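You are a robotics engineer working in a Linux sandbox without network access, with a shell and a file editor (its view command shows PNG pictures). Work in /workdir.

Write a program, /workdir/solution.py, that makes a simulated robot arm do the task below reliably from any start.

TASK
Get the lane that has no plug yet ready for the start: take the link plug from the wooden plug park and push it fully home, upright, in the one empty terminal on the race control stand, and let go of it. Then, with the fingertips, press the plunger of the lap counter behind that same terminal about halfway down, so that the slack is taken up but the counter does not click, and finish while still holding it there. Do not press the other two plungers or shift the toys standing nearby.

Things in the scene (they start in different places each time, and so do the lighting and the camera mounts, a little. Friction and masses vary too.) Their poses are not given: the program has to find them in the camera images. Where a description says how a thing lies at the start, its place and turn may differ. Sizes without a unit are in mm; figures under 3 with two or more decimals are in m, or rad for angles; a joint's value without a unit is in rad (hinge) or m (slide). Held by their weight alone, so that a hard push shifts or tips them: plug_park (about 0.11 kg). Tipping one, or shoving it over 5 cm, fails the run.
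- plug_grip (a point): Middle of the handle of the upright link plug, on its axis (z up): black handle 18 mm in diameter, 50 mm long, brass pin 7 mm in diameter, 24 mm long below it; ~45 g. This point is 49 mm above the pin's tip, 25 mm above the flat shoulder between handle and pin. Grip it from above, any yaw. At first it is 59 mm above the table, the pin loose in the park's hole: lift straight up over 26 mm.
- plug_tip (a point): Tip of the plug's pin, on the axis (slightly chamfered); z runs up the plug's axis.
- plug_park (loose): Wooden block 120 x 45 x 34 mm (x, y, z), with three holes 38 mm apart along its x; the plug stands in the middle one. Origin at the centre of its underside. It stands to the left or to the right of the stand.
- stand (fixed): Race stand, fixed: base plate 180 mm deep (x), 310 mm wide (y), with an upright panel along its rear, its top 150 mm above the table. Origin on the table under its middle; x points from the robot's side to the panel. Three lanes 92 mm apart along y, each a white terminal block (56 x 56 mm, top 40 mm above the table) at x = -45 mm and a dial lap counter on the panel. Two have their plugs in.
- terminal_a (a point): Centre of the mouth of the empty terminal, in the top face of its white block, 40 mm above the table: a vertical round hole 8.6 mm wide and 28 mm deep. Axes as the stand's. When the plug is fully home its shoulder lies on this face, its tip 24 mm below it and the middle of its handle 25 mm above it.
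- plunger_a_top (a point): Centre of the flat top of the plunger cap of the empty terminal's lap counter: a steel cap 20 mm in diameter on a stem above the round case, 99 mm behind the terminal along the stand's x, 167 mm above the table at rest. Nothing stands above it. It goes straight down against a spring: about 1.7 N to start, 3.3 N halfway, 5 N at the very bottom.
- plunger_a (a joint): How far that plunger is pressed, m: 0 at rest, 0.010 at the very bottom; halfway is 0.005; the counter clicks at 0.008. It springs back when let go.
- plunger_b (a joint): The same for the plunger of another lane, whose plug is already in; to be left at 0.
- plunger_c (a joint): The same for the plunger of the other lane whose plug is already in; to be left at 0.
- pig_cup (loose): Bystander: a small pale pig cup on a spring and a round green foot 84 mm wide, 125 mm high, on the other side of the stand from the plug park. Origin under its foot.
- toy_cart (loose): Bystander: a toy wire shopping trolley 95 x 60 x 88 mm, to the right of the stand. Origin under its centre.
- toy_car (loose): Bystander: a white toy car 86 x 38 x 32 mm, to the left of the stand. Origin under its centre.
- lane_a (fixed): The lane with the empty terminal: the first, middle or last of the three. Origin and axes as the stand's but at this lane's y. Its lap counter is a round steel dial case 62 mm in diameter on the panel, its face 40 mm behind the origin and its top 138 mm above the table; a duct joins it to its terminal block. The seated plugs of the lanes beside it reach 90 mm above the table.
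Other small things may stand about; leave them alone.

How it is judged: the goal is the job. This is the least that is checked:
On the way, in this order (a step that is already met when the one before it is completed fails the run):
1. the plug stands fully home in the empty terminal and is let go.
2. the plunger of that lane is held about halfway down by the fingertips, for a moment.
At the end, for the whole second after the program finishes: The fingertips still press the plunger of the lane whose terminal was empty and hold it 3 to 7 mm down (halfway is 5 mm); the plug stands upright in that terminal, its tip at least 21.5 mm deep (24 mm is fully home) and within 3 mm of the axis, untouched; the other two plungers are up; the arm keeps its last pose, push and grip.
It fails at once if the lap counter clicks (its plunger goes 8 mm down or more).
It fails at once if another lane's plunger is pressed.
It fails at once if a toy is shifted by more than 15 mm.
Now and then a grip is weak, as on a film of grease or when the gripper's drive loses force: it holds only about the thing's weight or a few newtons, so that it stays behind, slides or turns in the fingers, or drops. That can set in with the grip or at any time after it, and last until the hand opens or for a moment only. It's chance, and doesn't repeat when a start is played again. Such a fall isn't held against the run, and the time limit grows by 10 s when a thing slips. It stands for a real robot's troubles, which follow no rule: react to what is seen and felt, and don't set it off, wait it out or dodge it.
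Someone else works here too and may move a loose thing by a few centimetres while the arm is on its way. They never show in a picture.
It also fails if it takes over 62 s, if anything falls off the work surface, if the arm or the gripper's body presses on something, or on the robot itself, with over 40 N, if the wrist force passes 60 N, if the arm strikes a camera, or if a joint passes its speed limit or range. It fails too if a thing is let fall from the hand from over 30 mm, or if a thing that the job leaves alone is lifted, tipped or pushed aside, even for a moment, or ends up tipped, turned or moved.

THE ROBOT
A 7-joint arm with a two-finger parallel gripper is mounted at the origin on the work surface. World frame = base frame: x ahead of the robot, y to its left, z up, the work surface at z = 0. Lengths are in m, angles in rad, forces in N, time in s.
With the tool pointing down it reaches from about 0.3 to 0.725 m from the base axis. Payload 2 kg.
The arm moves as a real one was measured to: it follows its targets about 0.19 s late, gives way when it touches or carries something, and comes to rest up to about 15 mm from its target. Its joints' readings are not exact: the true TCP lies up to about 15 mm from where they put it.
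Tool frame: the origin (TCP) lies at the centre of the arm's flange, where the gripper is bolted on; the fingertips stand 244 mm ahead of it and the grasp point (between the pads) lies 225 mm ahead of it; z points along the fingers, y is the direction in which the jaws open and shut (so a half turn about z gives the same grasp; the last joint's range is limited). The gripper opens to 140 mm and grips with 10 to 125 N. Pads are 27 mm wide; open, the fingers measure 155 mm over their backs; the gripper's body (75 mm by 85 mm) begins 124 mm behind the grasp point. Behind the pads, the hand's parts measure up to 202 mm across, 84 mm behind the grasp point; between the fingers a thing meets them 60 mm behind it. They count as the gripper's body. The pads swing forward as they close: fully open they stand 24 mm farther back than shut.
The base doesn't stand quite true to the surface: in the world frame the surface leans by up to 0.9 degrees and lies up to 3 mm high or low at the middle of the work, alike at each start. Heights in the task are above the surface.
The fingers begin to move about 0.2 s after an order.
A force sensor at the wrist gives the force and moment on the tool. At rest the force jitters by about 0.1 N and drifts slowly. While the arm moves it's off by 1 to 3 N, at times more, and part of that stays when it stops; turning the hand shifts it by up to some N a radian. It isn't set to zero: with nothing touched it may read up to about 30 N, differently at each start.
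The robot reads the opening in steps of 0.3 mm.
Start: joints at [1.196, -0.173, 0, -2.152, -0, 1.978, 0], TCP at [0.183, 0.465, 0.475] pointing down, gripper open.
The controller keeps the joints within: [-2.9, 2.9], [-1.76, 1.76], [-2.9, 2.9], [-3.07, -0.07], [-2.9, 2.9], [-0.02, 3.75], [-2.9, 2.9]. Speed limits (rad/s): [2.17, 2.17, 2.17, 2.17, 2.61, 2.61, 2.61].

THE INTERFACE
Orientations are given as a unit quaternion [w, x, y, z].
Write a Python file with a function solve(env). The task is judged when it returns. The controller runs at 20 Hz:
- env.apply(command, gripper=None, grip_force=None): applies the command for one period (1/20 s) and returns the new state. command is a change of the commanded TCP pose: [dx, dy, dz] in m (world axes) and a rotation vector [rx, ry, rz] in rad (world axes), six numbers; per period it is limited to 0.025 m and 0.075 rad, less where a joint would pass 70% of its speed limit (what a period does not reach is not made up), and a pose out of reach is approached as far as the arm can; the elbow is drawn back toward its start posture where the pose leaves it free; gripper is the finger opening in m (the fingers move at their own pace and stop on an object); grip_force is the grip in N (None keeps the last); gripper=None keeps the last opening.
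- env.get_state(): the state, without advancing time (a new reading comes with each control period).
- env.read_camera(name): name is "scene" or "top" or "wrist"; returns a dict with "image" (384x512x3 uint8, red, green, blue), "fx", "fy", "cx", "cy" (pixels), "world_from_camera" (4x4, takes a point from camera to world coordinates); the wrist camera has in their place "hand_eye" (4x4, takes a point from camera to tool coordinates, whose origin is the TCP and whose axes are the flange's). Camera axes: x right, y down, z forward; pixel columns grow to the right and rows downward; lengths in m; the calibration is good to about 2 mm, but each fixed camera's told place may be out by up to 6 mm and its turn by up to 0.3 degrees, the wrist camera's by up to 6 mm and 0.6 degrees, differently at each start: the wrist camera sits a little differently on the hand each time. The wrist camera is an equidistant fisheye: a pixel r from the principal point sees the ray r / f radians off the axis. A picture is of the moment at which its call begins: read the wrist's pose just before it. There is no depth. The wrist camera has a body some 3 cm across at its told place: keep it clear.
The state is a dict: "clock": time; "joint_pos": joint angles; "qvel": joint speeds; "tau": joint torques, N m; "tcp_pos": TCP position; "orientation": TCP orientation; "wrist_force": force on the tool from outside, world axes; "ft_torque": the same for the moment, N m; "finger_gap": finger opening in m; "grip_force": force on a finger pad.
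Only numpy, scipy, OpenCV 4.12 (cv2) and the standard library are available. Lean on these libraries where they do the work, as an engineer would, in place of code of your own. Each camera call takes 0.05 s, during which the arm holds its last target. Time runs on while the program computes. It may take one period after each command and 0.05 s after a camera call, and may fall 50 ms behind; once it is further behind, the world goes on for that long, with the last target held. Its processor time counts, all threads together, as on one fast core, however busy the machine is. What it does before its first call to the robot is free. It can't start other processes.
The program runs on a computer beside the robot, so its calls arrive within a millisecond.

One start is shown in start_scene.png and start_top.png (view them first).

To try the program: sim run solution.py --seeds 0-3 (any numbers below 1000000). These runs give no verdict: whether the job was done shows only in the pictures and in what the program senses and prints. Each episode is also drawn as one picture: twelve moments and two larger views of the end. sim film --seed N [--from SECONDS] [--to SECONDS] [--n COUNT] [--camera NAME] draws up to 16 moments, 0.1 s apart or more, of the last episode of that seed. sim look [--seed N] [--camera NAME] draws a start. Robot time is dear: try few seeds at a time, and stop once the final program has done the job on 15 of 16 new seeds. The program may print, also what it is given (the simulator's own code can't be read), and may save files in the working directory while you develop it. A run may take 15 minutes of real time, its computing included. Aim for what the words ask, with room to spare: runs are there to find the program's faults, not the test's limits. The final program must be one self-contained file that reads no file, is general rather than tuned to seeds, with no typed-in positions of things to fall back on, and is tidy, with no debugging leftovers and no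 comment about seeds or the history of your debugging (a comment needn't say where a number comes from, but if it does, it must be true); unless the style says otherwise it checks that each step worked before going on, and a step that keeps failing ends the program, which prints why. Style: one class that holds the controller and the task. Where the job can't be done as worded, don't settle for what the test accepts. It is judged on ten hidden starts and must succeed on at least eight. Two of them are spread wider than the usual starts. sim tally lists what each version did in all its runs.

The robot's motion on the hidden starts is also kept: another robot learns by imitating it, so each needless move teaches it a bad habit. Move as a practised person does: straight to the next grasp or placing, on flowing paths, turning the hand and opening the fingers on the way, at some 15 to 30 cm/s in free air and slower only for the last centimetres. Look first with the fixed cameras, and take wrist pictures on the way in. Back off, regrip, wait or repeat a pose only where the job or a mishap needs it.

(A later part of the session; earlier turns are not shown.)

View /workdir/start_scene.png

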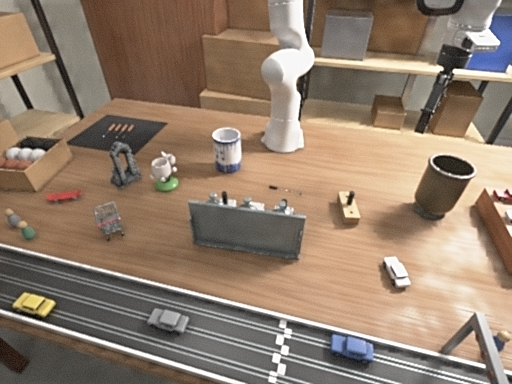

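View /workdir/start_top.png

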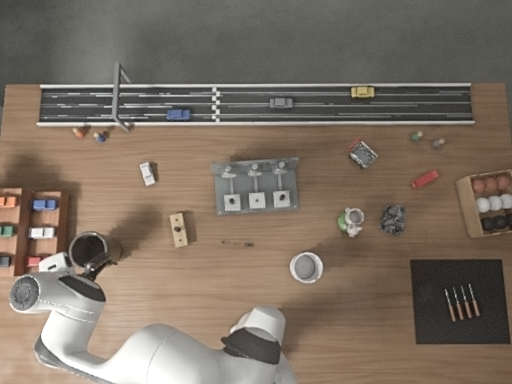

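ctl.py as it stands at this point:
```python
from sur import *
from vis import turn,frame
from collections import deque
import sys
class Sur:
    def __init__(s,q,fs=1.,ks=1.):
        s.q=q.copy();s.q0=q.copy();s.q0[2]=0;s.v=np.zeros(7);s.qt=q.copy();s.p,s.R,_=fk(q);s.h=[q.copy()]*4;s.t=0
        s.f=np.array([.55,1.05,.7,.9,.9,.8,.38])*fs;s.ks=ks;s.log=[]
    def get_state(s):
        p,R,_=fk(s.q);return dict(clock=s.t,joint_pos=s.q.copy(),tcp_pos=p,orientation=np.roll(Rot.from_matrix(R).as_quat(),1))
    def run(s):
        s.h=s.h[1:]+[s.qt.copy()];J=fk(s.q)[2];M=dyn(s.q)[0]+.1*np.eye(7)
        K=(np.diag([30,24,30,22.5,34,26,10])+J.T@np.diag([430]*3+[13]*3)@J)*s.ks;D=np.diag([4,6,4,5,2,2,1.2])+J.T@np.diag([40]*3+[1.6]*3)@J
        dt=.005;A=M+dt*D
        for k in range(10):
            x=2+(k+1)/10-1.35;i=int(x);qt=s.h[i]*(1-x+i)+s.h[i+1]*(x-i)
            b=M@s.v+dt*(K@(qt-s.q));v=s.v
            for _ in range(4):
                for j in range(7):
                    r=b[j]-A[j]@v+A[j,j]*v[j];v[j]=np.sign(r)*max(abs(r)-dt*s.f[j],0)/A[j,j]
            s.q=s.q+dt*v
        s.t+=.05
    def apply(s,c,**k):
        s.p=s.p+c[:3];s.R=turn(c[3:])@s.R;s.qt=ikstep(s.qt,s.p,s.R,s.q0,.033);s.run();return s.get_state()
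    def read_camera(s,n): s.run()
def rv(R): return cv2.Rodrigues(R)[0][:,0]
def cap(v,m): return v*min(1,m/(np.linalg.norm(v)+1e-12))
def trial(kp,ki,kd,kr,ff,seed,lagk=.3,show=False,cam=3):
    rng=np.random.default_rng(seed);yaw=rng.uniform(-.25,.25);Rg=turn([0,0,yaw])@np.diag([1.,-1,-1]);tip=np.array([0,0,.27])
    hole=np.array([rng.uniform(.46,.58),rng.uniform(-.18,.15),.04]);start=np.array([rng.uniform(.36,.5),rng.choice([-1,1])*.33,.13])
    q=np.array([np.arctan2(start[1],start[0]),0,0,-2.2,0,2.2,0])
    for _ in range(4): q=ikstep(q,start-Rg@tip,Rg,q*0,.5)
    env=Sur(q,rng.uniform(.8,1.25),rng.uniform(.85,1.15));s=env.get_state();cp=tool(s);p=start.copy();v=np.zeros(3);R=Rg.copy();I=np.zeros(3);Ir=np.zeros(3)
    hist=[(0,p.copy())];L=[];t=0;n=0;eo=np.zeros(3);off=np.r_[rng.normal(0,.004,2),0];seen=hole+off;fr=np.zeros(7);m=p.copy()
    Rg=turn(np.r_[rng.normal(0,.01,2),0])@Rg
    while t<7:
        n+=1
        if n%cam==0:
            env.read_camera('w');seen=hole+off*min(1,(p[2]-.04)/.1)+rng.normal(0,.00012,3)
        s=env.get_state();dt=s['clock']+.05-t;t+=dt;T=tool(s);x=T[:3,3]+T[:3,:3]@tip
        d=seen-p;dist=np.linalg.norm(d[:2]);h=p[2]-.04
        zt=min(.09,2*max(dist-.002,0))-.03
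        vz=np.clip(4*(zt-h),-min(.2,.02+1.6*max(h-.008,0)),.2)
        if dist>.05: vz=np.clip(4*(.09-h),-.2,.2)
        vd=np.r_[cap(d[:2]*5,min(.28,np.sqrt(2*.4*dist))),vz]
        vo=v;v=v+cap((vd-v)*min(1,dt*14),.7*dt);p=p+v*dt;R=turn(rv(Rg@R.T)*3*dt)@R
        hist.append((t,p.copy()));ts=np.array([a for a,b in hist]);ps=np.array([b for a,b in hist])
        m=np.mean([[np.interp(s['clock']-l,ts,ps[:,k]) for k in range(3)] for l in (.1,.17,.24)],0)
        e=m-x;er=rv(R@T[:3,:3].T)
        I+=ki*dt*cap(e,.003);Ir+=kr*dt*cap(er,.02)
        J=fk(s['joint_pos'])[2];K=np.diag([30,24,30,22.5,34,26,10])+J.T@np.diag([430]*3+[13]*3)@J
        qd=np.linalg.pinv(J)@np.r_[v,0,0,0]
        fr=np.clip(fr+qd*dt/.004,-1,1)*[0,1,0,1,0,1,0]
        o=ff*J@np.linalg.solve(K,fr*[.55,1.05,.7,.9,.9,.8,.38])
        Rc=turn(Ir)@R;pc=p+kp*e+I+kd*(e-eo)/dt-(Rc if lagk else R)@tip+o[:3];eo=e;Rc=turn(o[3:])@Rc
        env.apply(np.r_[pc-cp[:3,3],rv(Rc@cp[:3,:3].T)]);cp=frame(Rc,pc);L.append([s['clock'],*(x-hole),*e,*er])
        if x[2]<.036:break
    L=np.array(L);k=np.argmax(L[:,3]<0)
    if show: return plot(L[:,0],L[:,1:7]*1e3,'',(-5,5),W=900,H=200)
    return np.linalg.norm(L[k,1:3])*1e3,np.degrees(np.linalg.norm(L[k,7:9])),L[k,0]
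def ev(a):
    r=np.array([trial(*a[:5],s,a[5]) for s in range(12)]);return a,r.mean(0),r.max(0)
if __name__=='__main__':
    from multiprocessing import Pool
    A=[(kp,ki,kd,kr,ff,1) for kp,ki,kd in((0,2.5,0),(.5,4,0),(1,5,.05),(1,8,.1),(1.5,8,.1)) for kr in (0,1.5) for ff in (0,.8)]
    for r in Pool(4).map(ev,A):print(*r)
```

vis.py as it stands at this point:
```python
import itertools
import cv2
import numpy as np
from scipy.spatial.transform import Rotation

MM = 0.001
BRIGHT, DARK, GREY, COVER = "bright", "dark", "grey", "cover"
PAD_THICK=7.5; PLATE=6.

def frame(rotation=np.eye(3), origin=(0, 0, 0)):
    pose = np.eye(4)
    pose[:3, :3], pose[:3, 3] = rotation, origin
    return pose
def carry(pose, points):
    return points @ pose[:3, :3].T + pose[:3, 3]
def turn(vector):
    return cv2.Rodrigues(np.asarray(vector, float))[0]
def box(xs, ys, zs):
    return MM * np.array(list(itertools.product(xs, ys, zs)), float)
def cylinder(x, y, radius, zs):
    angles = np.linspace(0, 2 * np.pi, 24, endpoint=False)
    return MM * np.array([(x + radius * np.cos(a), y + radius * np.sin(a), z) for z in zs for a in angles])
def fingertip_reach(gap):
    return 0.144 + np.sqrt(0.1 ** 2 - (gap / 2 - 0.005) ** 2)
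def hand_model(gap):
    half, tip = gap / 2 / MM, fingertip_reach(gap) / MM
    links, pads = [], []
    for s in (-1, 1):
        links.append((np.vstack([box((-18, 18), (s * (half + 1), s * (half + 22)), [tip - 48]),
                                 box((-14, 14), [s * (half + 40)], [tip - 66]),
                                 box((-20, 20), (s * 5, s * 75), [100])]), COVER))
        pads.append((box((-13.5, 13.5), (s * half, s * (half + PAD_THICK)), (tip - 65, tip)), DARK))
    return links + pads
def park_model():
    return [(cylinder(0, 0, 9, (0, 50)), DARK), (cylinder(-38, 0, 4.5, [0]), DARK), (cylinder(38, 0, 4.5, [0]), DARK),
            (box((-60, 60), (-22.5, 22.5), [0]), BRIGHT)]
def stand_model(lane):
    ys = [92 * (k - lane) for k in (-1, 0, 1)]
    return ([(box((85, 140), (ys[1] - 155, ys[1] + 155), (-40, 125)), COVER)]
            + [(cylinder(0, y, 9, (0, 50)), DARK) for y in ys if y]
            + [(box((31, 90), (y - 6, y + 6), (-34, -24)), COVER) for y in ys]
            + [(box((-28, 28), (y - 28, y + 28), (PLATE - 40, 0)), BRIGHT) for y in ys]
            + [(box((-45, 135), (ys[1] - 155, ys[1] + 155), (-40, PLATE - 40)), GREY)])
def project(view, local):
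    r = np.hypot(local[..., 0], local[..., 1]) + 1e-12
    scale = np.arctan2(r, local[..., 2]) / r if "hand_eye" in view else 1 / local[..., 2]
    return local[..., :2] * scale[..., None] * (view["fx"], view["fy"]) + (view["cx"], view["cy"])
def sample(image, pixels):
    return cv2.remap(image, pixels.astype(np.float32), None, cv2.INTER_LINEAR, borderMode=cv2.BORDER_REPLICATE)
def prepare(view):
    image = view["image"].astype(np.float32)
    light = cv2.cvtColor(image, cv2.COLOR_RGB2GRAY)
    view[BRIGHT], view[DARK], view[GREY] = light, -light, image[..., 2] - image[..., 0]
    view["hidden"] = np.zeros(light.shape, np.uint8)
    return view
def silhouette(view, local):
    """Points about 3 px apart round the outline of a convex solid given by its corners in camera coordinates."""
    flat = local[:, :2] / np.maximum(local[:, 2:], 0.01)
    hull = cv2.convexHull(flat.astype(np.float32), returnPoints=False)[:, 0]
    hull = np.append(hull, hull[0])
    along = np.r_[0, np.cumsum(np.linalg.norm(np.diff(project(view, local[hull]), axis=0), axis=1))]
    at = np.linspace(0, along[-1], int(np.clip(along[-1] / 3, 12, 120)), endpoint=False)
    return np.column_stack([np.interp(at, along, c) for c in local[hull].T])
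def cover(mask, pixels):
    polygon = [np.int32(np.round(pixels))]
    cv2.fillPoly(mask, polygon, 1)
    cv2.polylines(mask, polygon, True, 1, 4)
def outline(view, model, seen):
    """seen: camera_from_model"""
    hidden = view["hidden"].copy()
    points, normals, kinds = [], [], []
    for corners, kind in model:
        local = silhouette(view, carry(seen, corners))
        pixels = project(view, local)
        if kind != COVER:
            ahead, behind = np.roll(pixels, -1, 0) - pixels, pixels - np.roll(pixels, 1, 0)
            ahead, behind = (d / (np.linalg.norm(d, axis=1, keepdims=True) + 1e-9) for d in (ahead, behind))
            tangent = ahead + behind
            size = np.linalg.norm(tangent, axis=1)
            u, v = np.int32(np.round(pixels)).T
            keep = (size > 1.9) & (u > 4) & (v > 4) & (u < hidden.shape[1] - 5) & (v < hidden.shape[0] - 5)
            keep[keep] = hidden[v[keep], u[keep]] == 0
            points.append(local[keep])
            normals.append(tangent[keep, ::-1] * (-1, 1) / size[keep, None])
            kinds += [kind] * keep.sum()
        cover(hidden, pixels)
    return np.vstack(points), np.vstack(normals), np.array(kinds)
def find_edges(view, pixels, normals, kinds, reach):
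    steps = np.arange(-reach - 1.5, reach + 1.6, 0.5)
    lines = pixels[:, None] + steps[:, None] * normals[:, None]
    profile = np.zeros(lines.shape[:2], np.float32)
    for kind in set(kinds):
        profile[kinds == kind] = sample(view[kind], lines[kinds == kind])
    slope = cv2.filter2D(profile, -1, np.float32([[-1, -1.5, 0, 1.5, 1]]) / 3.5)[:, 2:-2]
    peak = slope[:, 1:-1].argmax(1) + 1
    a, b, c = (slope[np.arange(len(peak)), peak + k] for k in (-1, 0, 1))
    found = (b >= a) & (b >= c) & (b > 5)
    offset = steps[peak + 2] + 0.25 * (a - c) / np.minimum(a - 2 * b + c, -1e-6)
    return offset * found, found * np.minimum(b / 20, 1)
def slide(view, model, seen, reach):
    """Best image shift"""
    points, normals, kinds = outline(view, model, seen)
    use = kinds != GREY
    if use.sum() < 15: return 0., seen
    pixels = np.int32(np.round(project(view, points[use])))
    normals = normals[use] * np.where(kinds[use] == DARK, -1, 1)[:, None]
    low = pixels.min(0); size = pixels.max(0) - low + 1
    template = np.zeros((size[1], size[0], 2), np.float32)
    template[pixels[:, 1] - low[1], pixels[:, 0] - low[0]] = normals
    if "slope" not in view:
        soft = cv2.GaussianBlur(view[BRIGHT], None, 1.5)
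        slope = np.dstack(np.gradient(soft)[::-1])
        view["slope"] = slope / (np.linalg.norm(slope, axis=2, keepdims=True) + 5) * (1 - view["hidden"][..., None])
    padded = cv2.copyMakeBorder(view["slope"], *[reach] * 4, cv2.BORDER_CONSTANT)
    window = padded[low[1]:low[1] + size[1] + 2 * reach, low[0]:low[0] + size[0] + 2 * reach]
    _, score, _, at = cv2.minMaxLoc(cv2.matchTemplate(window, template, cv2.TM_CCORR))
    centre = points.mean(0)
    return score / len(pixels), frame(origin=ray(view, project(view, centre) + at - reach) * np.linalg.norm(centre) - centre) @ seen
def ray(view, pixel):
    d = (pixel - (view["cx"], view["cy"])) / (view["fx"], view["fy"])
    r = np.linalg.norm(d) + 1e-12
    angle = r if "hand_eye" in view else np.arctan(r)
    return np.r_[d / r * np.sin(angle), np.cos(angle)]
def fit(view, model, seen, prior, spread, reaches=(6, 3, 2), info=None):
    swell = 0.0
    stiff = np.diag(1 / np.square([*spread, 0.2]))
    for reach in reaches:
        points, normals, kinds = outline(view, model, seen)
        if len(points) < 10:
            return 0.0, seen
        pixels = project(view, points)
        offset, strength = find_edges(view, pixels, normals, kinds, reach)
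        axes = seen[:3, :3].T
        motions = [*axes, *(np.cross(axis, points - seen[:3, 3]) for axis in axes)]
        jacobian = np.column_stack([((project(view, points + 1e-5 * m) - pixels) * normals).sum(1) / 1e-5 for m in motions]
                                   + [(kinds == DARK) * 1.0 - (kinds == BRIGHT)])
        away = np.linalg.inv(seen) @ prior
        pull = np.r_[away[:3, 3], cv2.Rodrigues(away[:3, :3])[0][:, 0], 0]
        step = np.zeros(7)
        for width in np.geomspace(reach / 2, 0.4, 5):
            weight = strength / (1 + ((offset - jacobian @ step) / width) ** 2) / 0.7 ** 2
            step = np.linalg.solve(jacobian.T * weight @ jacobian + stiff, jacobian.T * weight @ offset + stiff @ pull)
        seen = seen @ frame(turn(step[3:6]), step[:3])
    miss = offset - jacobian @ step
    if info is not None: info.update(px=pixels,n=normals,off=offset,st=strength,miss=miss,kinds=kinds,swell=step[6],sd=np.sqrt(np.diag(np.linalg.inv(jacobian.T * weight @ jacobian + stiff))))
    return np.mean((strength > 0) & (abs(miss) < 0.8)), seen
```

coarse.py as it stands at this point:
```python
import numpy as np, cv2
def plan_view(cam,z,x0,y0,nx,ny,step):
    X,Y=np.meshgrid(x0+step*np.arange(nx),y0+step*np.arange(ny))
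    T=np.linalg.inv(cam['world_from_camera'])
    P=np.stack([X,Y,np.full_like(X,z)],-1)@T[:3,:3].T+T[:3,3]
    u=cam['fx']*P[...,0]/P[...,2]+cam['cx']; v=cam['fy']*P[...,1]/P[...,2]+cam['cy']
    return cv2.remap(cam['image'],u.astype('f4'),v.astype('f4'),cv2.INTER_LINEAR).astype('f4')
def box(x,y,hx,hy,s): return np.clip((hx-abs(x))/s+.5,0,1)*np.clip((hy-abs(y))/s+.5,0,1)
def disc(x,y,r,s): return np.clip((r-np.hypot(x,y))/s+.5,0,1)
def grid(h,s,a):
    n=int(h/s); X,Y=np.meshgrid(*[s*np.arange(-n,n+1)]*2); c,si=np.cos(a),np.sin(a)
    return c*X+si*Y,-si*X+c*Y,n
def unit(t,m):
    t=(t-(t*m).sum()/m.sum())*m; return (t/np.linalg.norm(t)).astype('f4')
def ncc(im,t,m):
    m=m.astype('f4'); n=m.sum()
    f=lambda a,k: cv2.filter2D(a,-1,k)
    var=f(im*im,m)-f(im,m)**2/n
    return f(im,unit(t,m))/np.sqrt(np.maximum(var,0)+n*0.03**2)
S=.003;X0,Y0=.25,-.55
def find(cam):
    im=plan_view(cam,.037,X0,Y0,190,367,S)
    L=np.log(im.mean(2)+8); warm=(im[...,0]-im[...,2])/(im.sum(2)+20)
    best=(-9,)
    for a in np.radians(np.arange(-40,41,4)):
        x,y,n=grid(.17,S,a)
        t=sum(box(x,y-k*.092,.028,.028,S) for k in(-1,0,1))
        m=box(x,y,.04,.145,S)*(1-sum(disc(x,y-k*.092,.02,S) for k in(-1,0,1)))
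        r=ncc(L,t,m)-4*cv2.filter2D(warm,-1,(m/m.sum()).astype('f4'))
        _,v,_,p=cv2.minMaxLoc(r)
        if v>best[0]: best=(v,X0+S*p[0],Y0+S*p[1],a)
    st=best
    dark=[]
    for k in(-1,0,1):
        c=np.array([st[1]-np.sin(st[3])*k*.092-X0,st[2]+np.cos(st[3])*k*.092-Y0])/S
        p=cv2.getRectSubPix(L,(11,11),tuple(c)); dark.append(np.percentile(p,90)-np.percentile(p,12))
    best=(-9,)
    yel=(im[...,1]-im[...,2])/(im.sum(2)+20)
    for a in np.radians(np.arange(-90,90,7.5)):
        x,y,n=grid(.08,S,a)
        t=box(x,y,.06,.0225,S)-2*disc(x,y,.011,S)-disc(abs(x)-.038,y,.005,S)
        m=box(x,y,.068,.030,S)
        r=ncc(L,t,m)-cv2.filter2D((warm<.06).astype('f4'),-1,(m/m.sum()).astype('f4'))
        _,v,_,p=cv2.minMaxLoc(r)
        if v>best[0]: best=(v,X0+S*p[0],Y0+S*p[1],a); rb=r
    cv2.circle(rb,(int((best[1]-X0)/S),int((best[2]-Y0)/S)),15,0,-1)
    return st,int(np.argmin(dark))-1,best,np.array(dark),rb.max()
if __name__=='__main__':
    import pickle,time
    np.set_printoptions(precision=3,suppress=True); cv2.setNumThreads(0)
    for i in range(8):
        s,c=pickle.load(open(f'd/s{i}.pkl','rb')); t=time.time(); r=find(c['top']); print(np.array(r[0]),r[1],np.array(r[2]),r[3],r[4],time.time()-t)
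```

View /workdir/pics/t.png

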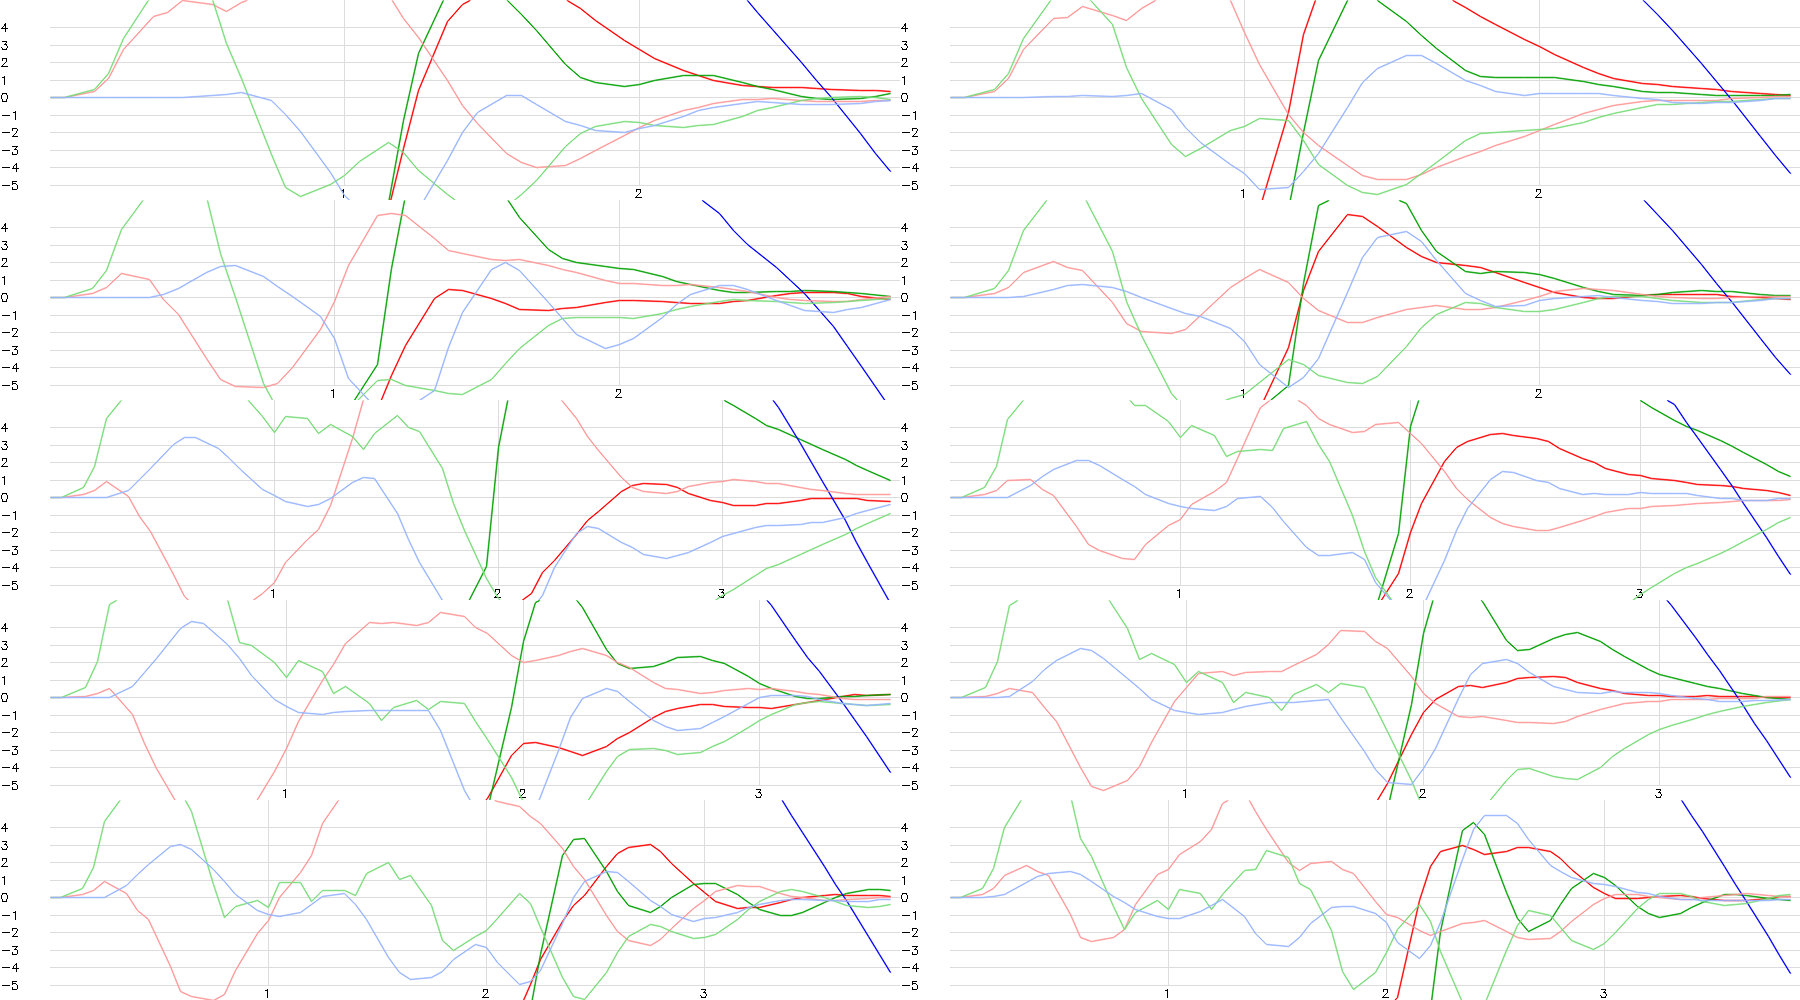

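```bash
cd /workdir; python3 - <<'E'
s=open('ctl.py').read()
a=s.index('def trial');b=s.index("    rng=np")
s=s[:a]+"def trial(P,seed,show=False,cam=3):\n    kp,ki,kd,kr,lag,ka,vg,ecap,ff,kdv=P;lagk=1;af=np.zeros(3)\n"+s[b:]
s=s.replace("for l in (.1,.17,.24)]","for l in (lag-.05,lag,lag+.05)]")
s=s.replace("I+=ki*dt*cap(e,.003);","I+=ki*dt*cap(e,ecap)/(1+(np.linalg.norm(v[:2])/vg)**2);af=(v-vo)/dt;")
s=s.replace("pc=p+kp*e+I+","pc=p+ka*af+kdv*v+kp*e+I+")
s=s.replace("vd=np.r_[cap(d[:2]*5,min(.28,np.sqrt(2*.4*dist))),vz]","vd=np.r_[cap(d[:2]*4,min(.28,np.sqrt(2*.35*dist))),vz]").replace("dt*14","dt*12")
s=s.replace("    return np.linalg.norm(L[k,1:3])*1e3,","    return np.sqrt(np.mean(L[k-2:k+2,1:3]**2)*2)*1e3,")
s=s[:s.index('def ev')]+'''
def ev(P):
    r=np.array([trial(P,s) for s in range(8)]);return np.sqrt(np.mean(r[:,0]**2)),r[:,0].max()
if __name__=='__main__':
    from multiprocessing import Pool
    np.set_printoptions(precision=3);rng=np.random.default_rng(0);pool=Pool(4)
    mu=np.array([.3,3.5,.04,1.5,.19,.008,.1,.005,0,0]);sd=np.array([.15,.8,.03,.4,.02,.005,.04,.002,0,0])
    for it in range(7):
        X=abs(mu+sd*rng.normal(size=(32,10)));r=np.array(pool.map(ev,X));o=np.argsort(r[:,0])[:7];mu=X[o].mean(0);sd=.5*sd+.5*X[o].std(0);print(mu,r[o].mean(0),flush=True)
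    print(ev(mu)); mu[8]=.8; print(ev(mu))
'''
open('ctl.py','w').write(s)
E
time OMP_NUM_THREADS=1 python3 ctl.py
```

```text
[0.324 3.35  0.04  1.603 0.194 0.007 0.068 0.004 0.    0.   ] [0.82  1.808]
[0.421 3.273 0.033 1.724 0.209 0.007 0.063 0.004 0.    0.   ] [0.65  1.212]
[0.404 3.148 0.024 1.645 0.204 0.006 0.039 0.003 0.    0.   ] [0.517 0.928]
[0.402 3.465 0.019 1.604 0.203 0.007 0.021 0.003 0.    0.   ] [0.481 0.819]
[0.412 3.497 0.023 1.808 0.22  0.006 0.019 0.003 0.    0.   ] [0.441 0.773]
[0.385 3.283 0.023 1.858 0.21  0.006 0.023 0.003 0.    0.   ] [0.435 0.794]
[0.394 3.433 0.022 1.845 0.206 0.009 0.022 0.003 0.    0.   ] [0.424 0.724]
(np.float64(0.3925513966027148), np.float64(0.753527714147692))
(np.float64(0.4413686609142138), np.float64(0.7857631293577817))

real	1m13.754s
user	4m32.956s
sys	0m0.127s
```

```bash
cd /workdir; cat > solution.py <<'E'
"""Seat the link plug in the empty terminal, then hold that lane's plunger half down.

The top camera gives rough places. The wrist camera, calibrated on the finger pads, then tracks
the park, the stand and the held plug by fitting their outlines while the hand moves in.
"""
import itertools

import cv2
import numpy as np

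MM = 0.001
PERIOD = 0.05
UP = np.array([0.0, 0.0, 1.0])
FLIP = np.diag([1.0, -1.0, -1.0])  # axes of an upright thing <-> axes of a tool pointing down

FINGERTIP = np.array([0.0, 0.0, 0.244])  # tool frame, fingers shut
GRASP_POINT = np.array([0.0, 0.0, 0.225])

# Origins: the plug's at its shoulder, the park's and the stand's at the mouth of the plug's hole.
PARK_TOP, TERMINAL_TOP, LANE_PITCH = 0.034, 0.040, 0.092
PIN_LENGTH, HANDLE_MIDDLE = 0.024, 0.025
PLUNGER_TOP = np.array([0.099, 0.0, 0.127])
HALF_STROKE = 0.005

# How a part of a model differs from what lies behind it; a COVER only hides other parts.
BRIGHT, DARK, GREY, COVER = "bright", "dark", "grey", "cover"


# ---------------------------------------------------------------- geometry

def frame(rotation=np.eye(3), origin=(0, 0, 0)):
    pose = np.eye(4)
    pose[:3, :3], pose[:3, 3] = rotation, origin
    return pose


def carry(pose, points):
    return points @ pose[:3, :3].T + pose[:3, 3]


def turn(vector):
    return cv2.Rodrigues(np.asarray(vector, float))[0]


def turn_vector(rotation):
    return Rotation.from_matrix(rotation).as_rotvec()


def align(axis, target):
    """The shortest rotation that takes one direction to another."""
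    return Rotation.align_vectors(target, axis)[0].as_matrix()


def limit(vector, size):
    return vector * min(1.0, size / (norm(vector) + 1e-12))


# ---------------------------------------------------------------- models: convex parts, front to back

def box(xs, ys, zs):
    return MM * np.array(list(itertools.product(xs, ys, zs)), float)


def cylinder(x, y, radius, zs):
    angles = np.linspace(0, 2 * np.pi, 24, endpoint=False)
    return MM * np.array([(x + radius * np.cos(a), y + radius * np.sin(a), z) for z in zs for a in angles])


def handle(y=0):
    return cylinder(0, y, 8.3, (0, 48.5))


def fingertip_reach(gap):
    """How far the fingertips stand ahead of the flange; they swing back as the jaws open."""
    return 0.144 + np.sqrt(0.1 ** 2 - (gap / 2 - 0.005) ** 2)


def hand_model(gap):
    half, tip = gap / 2 / MM, fingertip_reach(gap) / MM
    links = [np.vstack([box((-18, 18), (side * (half + 4), side * (half + 20)), [tip - 58]),
                        box((-14, 14), [side * (half + 36)], [tip - 70]),
                        box((-20, 20), (side * 12, side * 75), [100])]) for side in (-1, 1)]
    pads = [box((-12.8, 12.8), (side * half, side * (half + 6.5)), (tip - 65, tip)) for side in (-1, 1)]
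    return [(link, COVER) for link in links] + [(pad, DARK) for pad in pads]


def stand_model(lane):
    ys = [LANE_PITCH / MM * (k - lane) for k in (-1, 0, 1)]
    sides = (ys[1] - 154.7, ys[1] + 154.7)
    return ([(box((85, 140), sides, (-40, 125)), COVER)]
            + [(handle(y), DARK) for y in ys if y]
            + [(box((31, 90), (y - 6, y + 6), (-34, -24)), COVER) for y in ys]
            + [(box((-28, 28), (y - 28, y + 28), (-34, 0)), BRIGHT) for y in ys]
            + [(box((-40, 135), sides, (-40, -34)), GREY)])


PLUG_MODEL = [(handle(), DARK)]
PARK_MODEL = [(handle(), DARK), (cylinder(-38, 0, 4.3, [0]), DARK), (cylinder(38, 0, 4.3, [0]), DARK),
              (box((-60, 60), (-22.5, 22.5), [0]), BRIGHT)]


# ---------------------------------------------------------------- outline fitting
# A view is a camera reading with some derived images. "seen" is a pose in its camera's frame.

def prepare(view):
    image = view["image"].astype(np.float32)
    light = cv2.cvtColor(image, cv2.COLOR_RGB2GRAY)
    view.update({BRIGHT: light, DARK: -light, GREY: image[..., 2] - image[..., 0],
                 "hidden": np.zeros(light.shape, np.uint8)})
    return view


def project(view, local):
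    r = np.hypot(local[..., 0], local[..., 1]) + 1e-12
    scale = np.arctan2(r, local[..., 2]) / r if "hand_eye" in view else 1 / local[..., 2]
    return local[..., :2] * scale[..., None] * (view["fx"], view["fy"]) + (view["cx"], view["cy"])


def ray(view, pixel):
    offset = (pixel - (view["cx"], view["cy"])) / (view["fx"], view["fy"])
    r = norm(offset) + 1e-12
    angle = r if "hand_eye" in view else np.arctan(r)
    return np.append(offset / r * np.sin(angle), np.cos(angle))


def sample(image, pixels):
    return cv2.remap(image, pixels.astype(np.float32), None, cv2.INTER_LINEAR, borderMode=cv2.BORDER_REPLICATE)


def silhouette(view, local):
    """Points a few pixels apart round the outline of a convex part."""
    flat = local[:, :2] / np.maximum(local[:, 2:], 0.01)
    hull = cv2.convexHull(flat.astype(np.float32), returnPoints=False)[:, 0]
    corners = local[np.append(hull, hull[0])]
    along = np.append(0, np.cumsum(norm(np.diff(project(view, corners), axis=0), axis=1)))
    at = np.linspace(0, along[-1], int(np.clip(along[-1] / 2, 12, 120)), endpoint=False)
    return np.column_stack([np.interp(at, along, c) for c in corners.T])


def cover(mask, pixels):
    polygon = [np.int32(np.round(pixels))]
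    cv2.fillPoly(mask, polygon, 1)
    cv2.polylines(mask, polygon, True, 1, 3)


def hide(view, model, seen):
    for corners, _ in model:
        cover(view["hidden"], project(view, silhouette(view, carry(seen, corners))))


def outline(view, model, seen):
    """The visible outline points of a model, their outward image normals and their kinds."""
    hidden = view["hidden"].copy()
    points, normals, kinds = [], [], []
    for corners, kind in model:
        local = silhouette(view, carry(seen, corners))
        pixels = project(view, local)
        if kind != COVER:
            ahead = np.roll(pixels, -1, 0) - pixels
            ahead /= norm(ahead, axis=1, keepdims=True) + 1e-9
            tangent = ahead + np.roll(ahead, 1, 0)
            size = norm(tangent, axis=1)  # 2 along a straight edge, less at a corner
            u, v = np.int32(np.round(pixels)).T
            keep = (size > 1.9) & (u > 4) & (v > 4) & (u < hidden.shape[1] - 5) & (v < hidden.shape[0] - 5)
            keep[keep] = hidden[v[keep], u[keep]] == 0
            points.append(local[keep])
            normals.append(tangent[keep, ::-1] * (-1, 1) / size[keep, None])
            kinds += [kind] * keep.sum()
        cover(hidden, pixels)
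    return np.vstack(points), np.vstack(normals), np.array(kinds)


def find_edges(view, pixels, normals, kinds, reach):
    """Offset along each normal to the steepest edge of the right kind, and a weight for it."""
    steps = np.arange(-reach - 1.5, reach + 1.6, 0.5)
    lines = pixels[:, None] + steps[:, None] * normals[:, None]
    profile = np.zeros(lines.shape[:2], np.float32)
    for kind in set(kinds):
        profile[kinds == kind] = sample(view[kind], lines[kinds == kind])
    slope = cv2.filter2D(profile, -1, np.float32([[-1, -1.5, 0, 1.5, 1]]) / 3.5)[:, 2:-2]
    peak = slope[:, 1:-1].argmax(1) + 1
    a, b, c = (slope[np.arange(len(peak)), peak + k] for k in (-1, 0, 1))
    found = (b >= a) & (b >= c) & (b > 5)
    offset = steps[peak + 2] + 0.25 * (a - c) / np.minimum(a - 2 * b + c, -1e-6)
    return offset * found, found * np.minimum(b / 20, 1)


def slide(view, model, seen, reach):
    """Shift a model across the picture, by up to reach pixels, to where its outline matches best."""
    points, normals, kinds = outline(view, model, seen)
    use = kinds != GREY
    if use.sum() < 15:
        return 0.0, seen
    pixels = np.int32(np.round(project(view, points[use])))
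    (left, top), (width, height) = pixels.min(0), np.ptp(pixels, axis=0) + 1
    template = np.zeros((height, width, 2), np.float32)
    template[pixels[:, 1] - top, pixels[:, 0] - left] = normals[use] * np.where(kinds[use] == DARK, -1, 1)[:, None]
    area = np.s_[top:top + height + 2 * reach, left:left + width + 2 * reach]
    light, hidden = (np.pad(view[key], reach, "edge")[area] for key in (BRIGHT, "hidden"))
    slope = np.dstack(np.gradient(cv2.GaussianBlur(light, None, 1.5))[::-1])
    slope *= (1 - hidden[..., None]) / (norm(slope, axis=2, keepdims=True) + 5)
    _, score, _, at = cv2.minMaxLoc(cv2.matchTemplate(slope, template, cv2.TM_CCORR))
    centre = points.mean(0)
    shift = ray(view, project(view, centre) + at - reach) * norm(centre) - centre
    return score / len(pixels), frame(origin=shift) @ seen


def fit(view, model, seen, prior, spread, reaches=(5, 3, 2)):
    """Refine a pose on the picture's edges; returns the share of the outline found, and the pose.

    spread is how far the pose may stray from the prior along and about the model's axes.
    A seventh unknown takes up the glare by which bright things look larger than they are.
    """
    stiffness = np.diag(1 / np.square([*spread, 0.15]))
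    for reach in reaches:
        points, normals, kinds = outline(view, model, seen)
        if len(points) < 6:
            return 0.0, seen
        pixels = project(view, points)
        offset, strength = find_edges(view, pixels, normals, kinds, reach)
        axes = seen[:3, :3].T
        motions = [*axes, *(np.cross(axis, points - seen[:3, 3]) for axis in axes)]
        slopes = [((project(view, points + 1e-5 * m) - pixels) * normals).sum(1) / 1e-5 for m in motions]
        jacobian = np.column_stack(slopes + [1.0 * (kinds == DARK) - (kinds == BRIGHT)])
        away = inv(seen) @ prior
        pull = stiffness @ np.r_[away[:3, 3], turn_vector(away[:3, :3]), 0]
        miss = offset
        for width in np.geomspace(reach / 2, 0.5, 5):
            weighted = jacobian.T * (2 * strength / (1 + (miss / width) ** 2))
            step = np.linalg.solve(weighted @ jacobian + stiffness, weighted @ offset + pull)
            miss = offset - jacobian @ step
        seen = seen @ frame(turn(step[3:6]), step[:3])
    return np.mean((strength > 0) & (abs(miss) < 0.8)), seen


# ---------------------------------------------------------------- search in the top picture

CELL = 0.004
PLAN_X, PLAN_Y = np.meshgrid(np.arange(0.2, 0.8, CELL), np.arange(-0.6, 0.6, CELL))


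def plan_view(view, height):
    """Log brightness and warmth of colour on a level grid over the work area."""
    grid = np.dstack([PLAN_X, PLAN_Y, np.full_like(PLAN_X, height)])
    image = sample(view["image"], project(view, carry(inv(view["world_from_camera"]), grid))).astype(np.float32)
    return np.log(image.mean(2) + 8), (image[..., 0] - image[..., 2]) / (image.sum(2) + 20)


def soft(distance):
    return np.clip(distance / CELL + 0.5, 0, 1)


def row_pattern(x, y):
    """Three white blocks in a row, whatever stands on them."""
    lane_y = y - LANE_PITCH * np.clip(np.round(y / LANE_PITCH), -1, 1)
    blocks = soft(0.028 - abs(x)) * soft(0.028 - abs(lane_y))
    return blocks, soft(0.04 - abs(x)) * soft(0.145 - abs(y)) * soft(np.hypot(x, lane_y) - 0.02)


def park_pattern(x, y):
    """A pale bar with a dark plug between two holes."""
    bar = soft(0.06 - abs(x)) * soft(0.0225 - abs(y))
    dark = 2 * soft(0.011 - np.hypot(x, y)) + soft(0.005 - np.hypot(abs(x) - 0.038, y))
    return bar - dark, soft(0.068 - abs(x)) * soft(0.03 - abs(y))


def best_match(light, penalty, pattern, radius, yaws):
    """Score, place and yaw of the best normalised correlation with a masked pattern."""
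    n = int(radius / CELL)
    u, v = np.meshgrid(*[CELL * np.arange(-n, n + 1)] * 2)
    planes = np.dstack([light, light ** 2, penalty]).astype(np.float32)
    matches = []
    for yaw in yaws:
        shape, mask = pattern(np.cos(yaw) * u + np.sin(yaw) * v, np.cos(yaw) * v - np.sin(yaw) * u)
        mask /= mask.sum()
        shape -= (shape * mask).sum()
        shape /= np.sqrt((shape ** 2 * mask).sum())
        mean, square, cost = cv2.split(cv2.filter2D(planes, -1, mask))
        score = cv2.filter2D(light, -1, shape * mask) / np.sqrt(abs(square - mean ** 2) + 0.001) - cost
        at = score.argmax()
        matches.append((score.flat[at], PLAN_X.flat[at], PLAN_Y.flat[at], yaw))
    return max(matches)


# ---------------------------------------------------------------- the robot and its task

class PlugAndPress:
    CRUISE = 0.28  # m/s
    LAG = 0.2  # s by which the arm follows its targets
    GRIP = 50.0  # N
    OPENING = 0.05

    def __init__(self, env):
        self.env = env
        self.state = env.get_state()
        self.commanded = self.tool
        # The planned motion of the fingertip point, and what the servo adds to overcome joint friction.
        self.place, self.attitude = self.where(FINGERTIP), self.tool[:3, :3]
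        self.velocity, self.spin = np.zeros(3), np.zeros(3)
        self.plan_time = self.clock
        self.trail = deque([(self.clock, *self.place)], maxlen=12)
        self.trim, self.tilt_trim = np.zeros(3), np.zeros(3)
        self.forces = deque([self.state["wrist_force"]], maxlen=8)
        self.opening = self.state["finger_gap"]
        self.picture_time = self.clock
        self.camera_from_tool = None
        self.stand = self.stand_model = self.park = None  # poses in the world
        self.plug = self.plug_as_gripped = None  # poses in the tool frame
        self.stand_locked = False

    # ------------------------------------------------------------ sensing

    @property
    def clock(self):
        return self.state["clock"]

    @property
    def tool(self):
        rotation = Rotation.from_quat(self.state["orientation"], scalar_first=True)
        return frame(rotation.as_matrix(), self.state["tcp_pos"])

    def where(self, point):
        return carry(self.tool, point)

    def planned(self, point):
        return self.place + self.tool[:3, :3] @ (point - FINGERTIP)

    def lift_force(self, samples):
        return np.mean(list(self.forces)[-samples:], axis=0)[2]

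    def picture_due(self):
        return self.clock > self.picture_time + 0.17

    def wrist_picture(self):
        self.state = self.env.get_state()
        self.picture_time = self.clock
        view = prepare(self.env.read_camera("wrist"))
        view["camera_from_world"] = self.camera_from_tool @ inv(self.tool)
        hide(view, hand_model(self.state["finger_gap"]), self.camera_from_tool)
        return view

    def survey(self):
        """Find the stand, its empty lane and the park in the top picture."""
        view = prepare(self.env.read_camera("top"))
        light, warmth = plan_view(view, TERMINAL_TOP)
        score, x, y, yaw = best_match(light, 4 * warmth, row_pattern, 0.16, np.radians(np.arange(-45, 46, 5)))
        if score < 0.4:
            raise RuntimeError("the stand is not in the top picture")
        row = frame(turn(yaw * UP), (x, y, TERMINAL_TOP))
        contrast = {}
        for lane in (-1, 0, 1):
            cell = (carry(row, np.array([0, lane * LANE_PITCH, 0]))[:2] - (PLAN_X[0, 0], PLAN_Y[0, 0])) / CELL
            contrast[lane] = np.ptp(np.percentile(cv2.getRectSubPix(light, (9, 9), tuple(cell)), (10, 90)))
        lane = min(contrast, key=contrast.get)
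        self.stand, self.stand_model = row @ frame(origin=(0, lane * LANE_PITCH, 0)), stand_model(lane)
        score, x, y, yaw = best_match(light, warmth < 0.06, park_pattern, 0.076, np.radians(np.arange(-90, 90, 10)))
        if score < 0.45:
            raise RuntimeError("the plug park is not in the top picture")
        self.park = frame(turn(yaw * UP), (x, y, PARK_TOP))

    def calibrate_wrist_camera(self):
        """Correct the told camera mount so that the open pads appear where they are."""
        view = prepare(self.env.read_camera("wrist"))
        told, model = inv(view["hand_eye"]), hand_model(self.state["finger_gap"])
        seen = slide(view, model, told, 16)[1]
        share, self.camera_from_tool = fit(view, model, seen, told, (0.004, 0.004, 0.004, 1e-4, 1e-4, 0.005))
        if share < 0.4:
            raise RuntimeError("the wrist camera does not see the finger pads")

    def track_park(self, view):
        """The park is loose and may have been moved, so it is searched for in every picture."""
        camera = view["camera_from_world"]
        expected = camera @ self.park
        tries = [slide(view, PARK_MODEL, expected @ frame(turn(yaw * UP)), 55) for yaw in (0, -0.17, 0.17, -0.34, 0.34)]
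        seen = max(tries, key=lambda t: t[0])[1]
        share, seen = fit(view, PARK_MODEL, seen, expected, (0.03, 0.03, 0.004, 0.008, 0.008, 0.3))
        if share > 0.6:
            self.park = inv(camera) @ seen
        return share > 0.6

    def track_stand(self, view):
        camera = view["camera_from_world"]
        seen = expected = camera @ self.stand
        spread = (0.002, 0.002, 0.002, 0.003, 0.003, 0.005)
        if not self.stand_locked:
            seen = slide(view, self.stand_model, expected, 35)[1]
            spread = (0.02, 0.02, 0.01, 0.015, 0.015, 0.08)
        share, seen = fit(view, self.stand_model, seen, expected, spread)
        self.stand_locked = share > 0.55
        if self.stand_locked:
            self.stand = inv(camera) @ seen

    def track_plug(self, view, spread=(0.0003, 0.001, 0.002, 0.005, 0.03, 1e-4)):
        camera = self.camera_from_tool
        share, seen = fit(view, PLUG_MODEL, camera @ self.plug, camera @ self.plug_as_gripped, spread, (4, 2, 2))
        if share > 0.4:
            self.plug = inv(camera) @ seen
        hide(view, [(cylinder(0, 0, 9, (-24, 50)), COVER)], camera @ self.plug)
        return share > 0.4

    # ------------------------------------------------------------ motion

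    def steer(self, velocity, attitude, trimmed=(1, 1, 1)):
        """One control period: ease the plan towards a velocity and an attitude, and servo on it."""
        self.state = self.env.get_state()
        dt = min(self.clock + PERIOD - self.plan_time, 2 * PERIOD)
        self.plan_time = self.clock + PERIOD
        change = limit((velocity - self.velocity) * min(1.0, 12 * dt), 0.8 * dt)
        self.velocity = self.velocity + change
        self.place = self.place + self.velocity * dt
        self.spin += limit(limit(3 * turn_vector(attitude @ self.attitude.T), 0.8) - self.spin, 2.5 * dt)
        self.attitude = turn(self.spin * dt) @ self.attitude
        self.trail.append((self.plan_time, *self.place))

        times, *path = np.transpose(self.trail)
        then = self.clock - self.LAG + np.array([-PERIOD, 0, PERIOD])
        error = np.array([np.interp(then, times, axis).mean() for axis in path]) - self.where(FINGERTIP)
        calm = 1 / (1 + (norm(self.velocity[:2]) / 0.025) ** 2)
        self.trim = limit(self.trim + 3.4 * dt * calm * limit(error, 0.003) * trimmed, 0.02)
        tilt_error = turn_vector(self.attitude @ self.tool[:3, :3].T) - self.LAG * self.spin
        self.tilt_trim = limit(self.tilt_trim + 1.6 * dt * limit(tilt_error, 0.02) * min(trimmed), 0.05)

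        rotation = turn(self.tilt_trim) @ self.attitude
        position = self.place + self.trim + 0.4 * error + 0.008 * change / dt - rotation @ FINGERTIP
        step = limit(position - self.commanded[:3, 3], 0.02)
        twist = limit(turn_vector(rotation @ self.commanded[:3, :3].T), 0.06)
        self.commanded = frame(turn(twist) @ self.commanded[:3, :3], self.commanded[:3, 3] + step)
        self.state = self.env.apply(np.r_[step, twist], gripper=self.opening, grip_force=self.GRIP)
        self.forces.append(self.state["wrist_force"])

    def pause(self, seconds):
        end = self.clock + seconds
        while self.clock < end - 1e-3:
            self.steer(np.zeros(3), self.attitude, trimmed=(0, 0, 0))

    def offset(self, position, goal):
        """Sideways way to the z axis of a goal frame, and the height along that axis."""
        height = (position - goal[:3, 3]) @ goal[:3, 2]
        return goal[:3, 3] + height * goal[:3, 2] - position, height

    def glide(self, point, goal, attitude, over, floor, leave=-1.0, landing=0.02):
        """One period of an arch that brings a point of the tool down the z axis of a goal frame.

        Heights are along that axis: the point first rises past leave, crosses at over, and sinks
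        towards floor as it nears the axis, at the landing speed for the last millimetres.
        """
        position = self.planned(point)
        across, height = self.offset(position, goal)
        distance = norm(across)
        nearest = position + across * np.clip(-position @ across / (distance ** 2 + 1e-9), 0, 1)
        if distance > 0.15:  # keep a long way clear of the robot's base
            across = across + 3 * max(0.38 - norm(nearest[:2]), 0) * nearest * (1, 1, 0) / norm(nearest[:2])
        sideways = limit(4 * across, min(self.CRUISE, np.sqrt(0.7 * distance)))
        sideways *= np.clip((height - leave) / 0.03, 0, 1)
        level = min(over, floor + np.interp(distance, (0.003, 0.025, 0.2), (0, 0.06 - floor, 0.3)))
        rate = np.clip(4 * (level - height), -min(0.2, landing + 2.2 * max(height - 0.006, 0)), 0.25)
        self.steer(limit(sideways + rate * goal[:3, 2], self.CRUISE), attitude)

    # ------------------------------------------------------------ task

    def take_plug(self):
        self.opening = self.OPENING
        seen_at = -np.inf
        while True:
            goal = self.park @ frame(origin=HANDLE_MIDDLE * UP)
            across, height = self.offset(self.where(GRASP_POINT), goal)
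            if self.clock - seen_at < 1 and norm(across) < 0.0015 and height < 0.004:
                break
            if self.clock > 15:
                raise RuntimeError("could not reach the plug")
            if norm(across) < 0.2 and self.picture_due() and self.track_park(self.wrist_picture()):
                seen_at = self.clock
            attitude = align(self.stand[:3, 2], self.park[:3, 2]) @ self.stand[:3, :3] @ FLIP
            self.glide(GRASP_POINT, goal, attitude, over=0.2, floor=0.0 if self.clock - seen_at < 1 else 0.059, landing=0.04)
        self.opening = 0.0
        for _ in range(10):
            self.glide(GRASP_POINT, goal, attitude, over=0.2, floor=0.0)
        self.stand[:3, :3] = attitude @ FLIP
        shoulder = carry(inv(self.tool), self.park[:3, 3])
        self.plug = self.plug_as_gripped = frame(FLIP, shoulder * (1, 0, 1))
        self.track_plug(self.wrist_picture(), (0.002, 0.001, 0.0002, 0.005, 0.01, 1e-4))
        self.plug_as_gripped = self.plug

    def seat_plug(self):
        leave = 0.02
        start = self.clock
        while True:
            tip = carry(self.plug, -PIN_LENGTH * UP)
            across, height = self.offset(self.where(tip), self.stand)
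            if height > 0.008:
                rest = self.lift_force(8)
            if norm(across) < 0.03:
                leave = -1.0
                if height < -0.004 or (height < 0.004 and self.lift_force(2) - rest > 4):
                    break
            if self.clock > start + 10:
                raise RuntimeError("could not reach the terminal")
            if self.picture_due():
                view = self.wrist_picture()
                self.track_plug(view)
                if norm(across) < 0.2:
                    self.track_stand(view)
            attitude = self.stand[:3, :3] @ self.plug_as_gripped[:3, :3].T
            miss = norm(across) / MM
            landing = np.interp(miss, (0.5, 1.2), (0.02, 0.0)) if height > 0 else 0.02
            self.glide(tip, self.stand, attitude, over=0.085, floor=-0.02, leave=leave, landing=landing)
        start = self.clock
        while self.lift_force(2) - rest < 6 and self.clock < start + 3:
            self.steer(-0.035 * self.stand[:3, 2], self.attitude, trimmed=(0, 0, 0))
        self.pause(0.2)
        self.track_plug(view := self.wrist_picture())
        self.track_stand(view)
        if self.offset(self.where(tip), self.stand)[1] > -0.02:
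            raise RuntimeError("the plug did not go in")
        self.opening = 0.036
        for _ in range(7):
            self.steer(4 * self.offset(self.planned(tip), self.stand)[1] * 0 * UP
                       + 6 * (self.where(FINGERTIP) - self.place)[2] * UP, self.attitude, trimmed=(0, 0, 0))

    def press_plunger(self):
        leave = -0.035
        start = self.clock
        while True:
            goal = self.stand @ frame(origin=PLUNGER_TOP)
            across, height = self.offset(self.where(FINGERTIP), goal)
            if height > -0.06:
                self.opening = 0.0
            if height > 0.003:
                rest = self.lift_force(6)
            if norm(across) < 0.02:
                leave = -1.0
                if height < -0.004 or (height < 0.003 and self.lift_force(2) - rest > 3.2):
                    break
            if self.picture_due() and (height > 0.004 or leave > -1):
                view = self.wrist_picture()
                hide(view, PLUG_MODEL, view["camera_from_world"] @ self.stand)
                self.track_stand(view)
            if self.clock > start + 10:
                raise RuntimeError("could not reach the plunger")
            self.glide(FINGERTIP, goal, self.stand[:3, :3] @ FLIP, over=0.04, floor=-0.01, leave=leave, landing=0.007)
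        self.pause(1.0)

    def run(self):
        self.calibrate_wrist_camera()
        self.survey()
        self.take_plug()
        self.seat_plug()
        self.press_plunger()


def solve(env):
    try:
        PlugAndPress(env).run()
    except RuntimeError as reason:
        print("Stopped:", reason)
E
sed -i 's/^import itertools$/import itertools\nfrom collections import deque/; s/^import numpy as np$/import numpy as np\nfrom numpy.linalg import inv, norm\nfrom scipy.spatial.transform import Rotation/' solution.py
cat > tail.py <<'E'

import pickle as _pk, sys as _sys, copy as _cp
_L=dict(steps=[],pics=[],fits=[])
_fit=fit
def fit(view,model,seen,prior,spread,*a,**k):
    r=_fit(view,model,seen,prior,spread,*a,**k)
    _L['fits'].append((view.get('id'),_sys._getframe(1).f_code.co_name,r[0],r[1],model,np.packbits(view['hidden'])))
    return r
class _Env:
    def __init__(s,e): s.e=e; s.r=None
    def get_state(s): return s.e.get_state()
    def read_camera(s,n):
        st=s.e.get_state(); v=s.e.read_camera(n); _L['pics'].append((n,st,dict(v))); v['id']=len(_L['pics'])-1; return v
    def apply(s,c,**k):
        st=s.e.apply(c,**k); r=s.r; f=_sys._getframe(1); names=[]
        while f and f.f_code.co_name!='run': names.append(f.f_code.co_name); f=f.f_back
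        _L['steps'].append(dict(st,ph=names[::-1],cmd=c,**{a:_cp.copy(getattr(r,a,None)) for a in ('place','trim','stand','park','plug','opening','camera_from_tool')}))
        return st
def solve(env):
    e=_Env(env); e.r=PlugAndPress(e)
    try: e.r.run()
    except RuntimeError as reason: print("Stopped:", reason)
    finally:
        for _ in range(2): 
            for n in ('wrist','scene','top'): e.read_camera(n)
        _L['end']=env.get_state()
        key=int([p for p in _L['pics'] if p[0]=='top'][0][2]['world_from_camera'][0,3]*1e6)
        _pk.dump(_L,open('d/r_%d.pkl'%key,'wb')); print('KEY',key)
E
cat > go.sh <<'E'
#!/bin/bash
cd /workdir; cat solution.py tail.py > dev.py; sim run dev.py --seeds $1 > d/out.txt 2>&1; cat d/out.txt | grep -v -e 'drawn' -e 'printed:' -e KEY | sed 's/peaks (forces smoothed.*limit)://'
awk '/^seed [0-9]+:/{s=$2; sub(":","",s)} /KEY/{system("mv d/r_"$2".pkl d/run"s".pkl")}' d/out.txt
E
chmod +x go.sh; ./go.sh 0-1; ls pics d
```

```text
seed 0: ran (15.59 s, 0.24 s of it while the program computed)
   {'wrist_N': 13.72, 'joint_speed': 0.32}
seed 1: ran (15.21 s, 0.31 s of it while the program computed)
   {'wrist_N': 12.24, 'joint_speed': 0.3}
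2 run
d:
ex1_2357.pkl
ex1_2534.pkl
out.txt
run0.pkl
run1.pkl
s0.pkl
s1.pkl
s2.pkl
s3.pkl
s4.pkl
s5.pkl
s6.pkl
s7.pkl

pics:
film_10_0.png
film_10_1.png
film_12_0.png
film_12_1.png
scene.png
t.png
top.png
w0.png
w1.png
wrist.png
```

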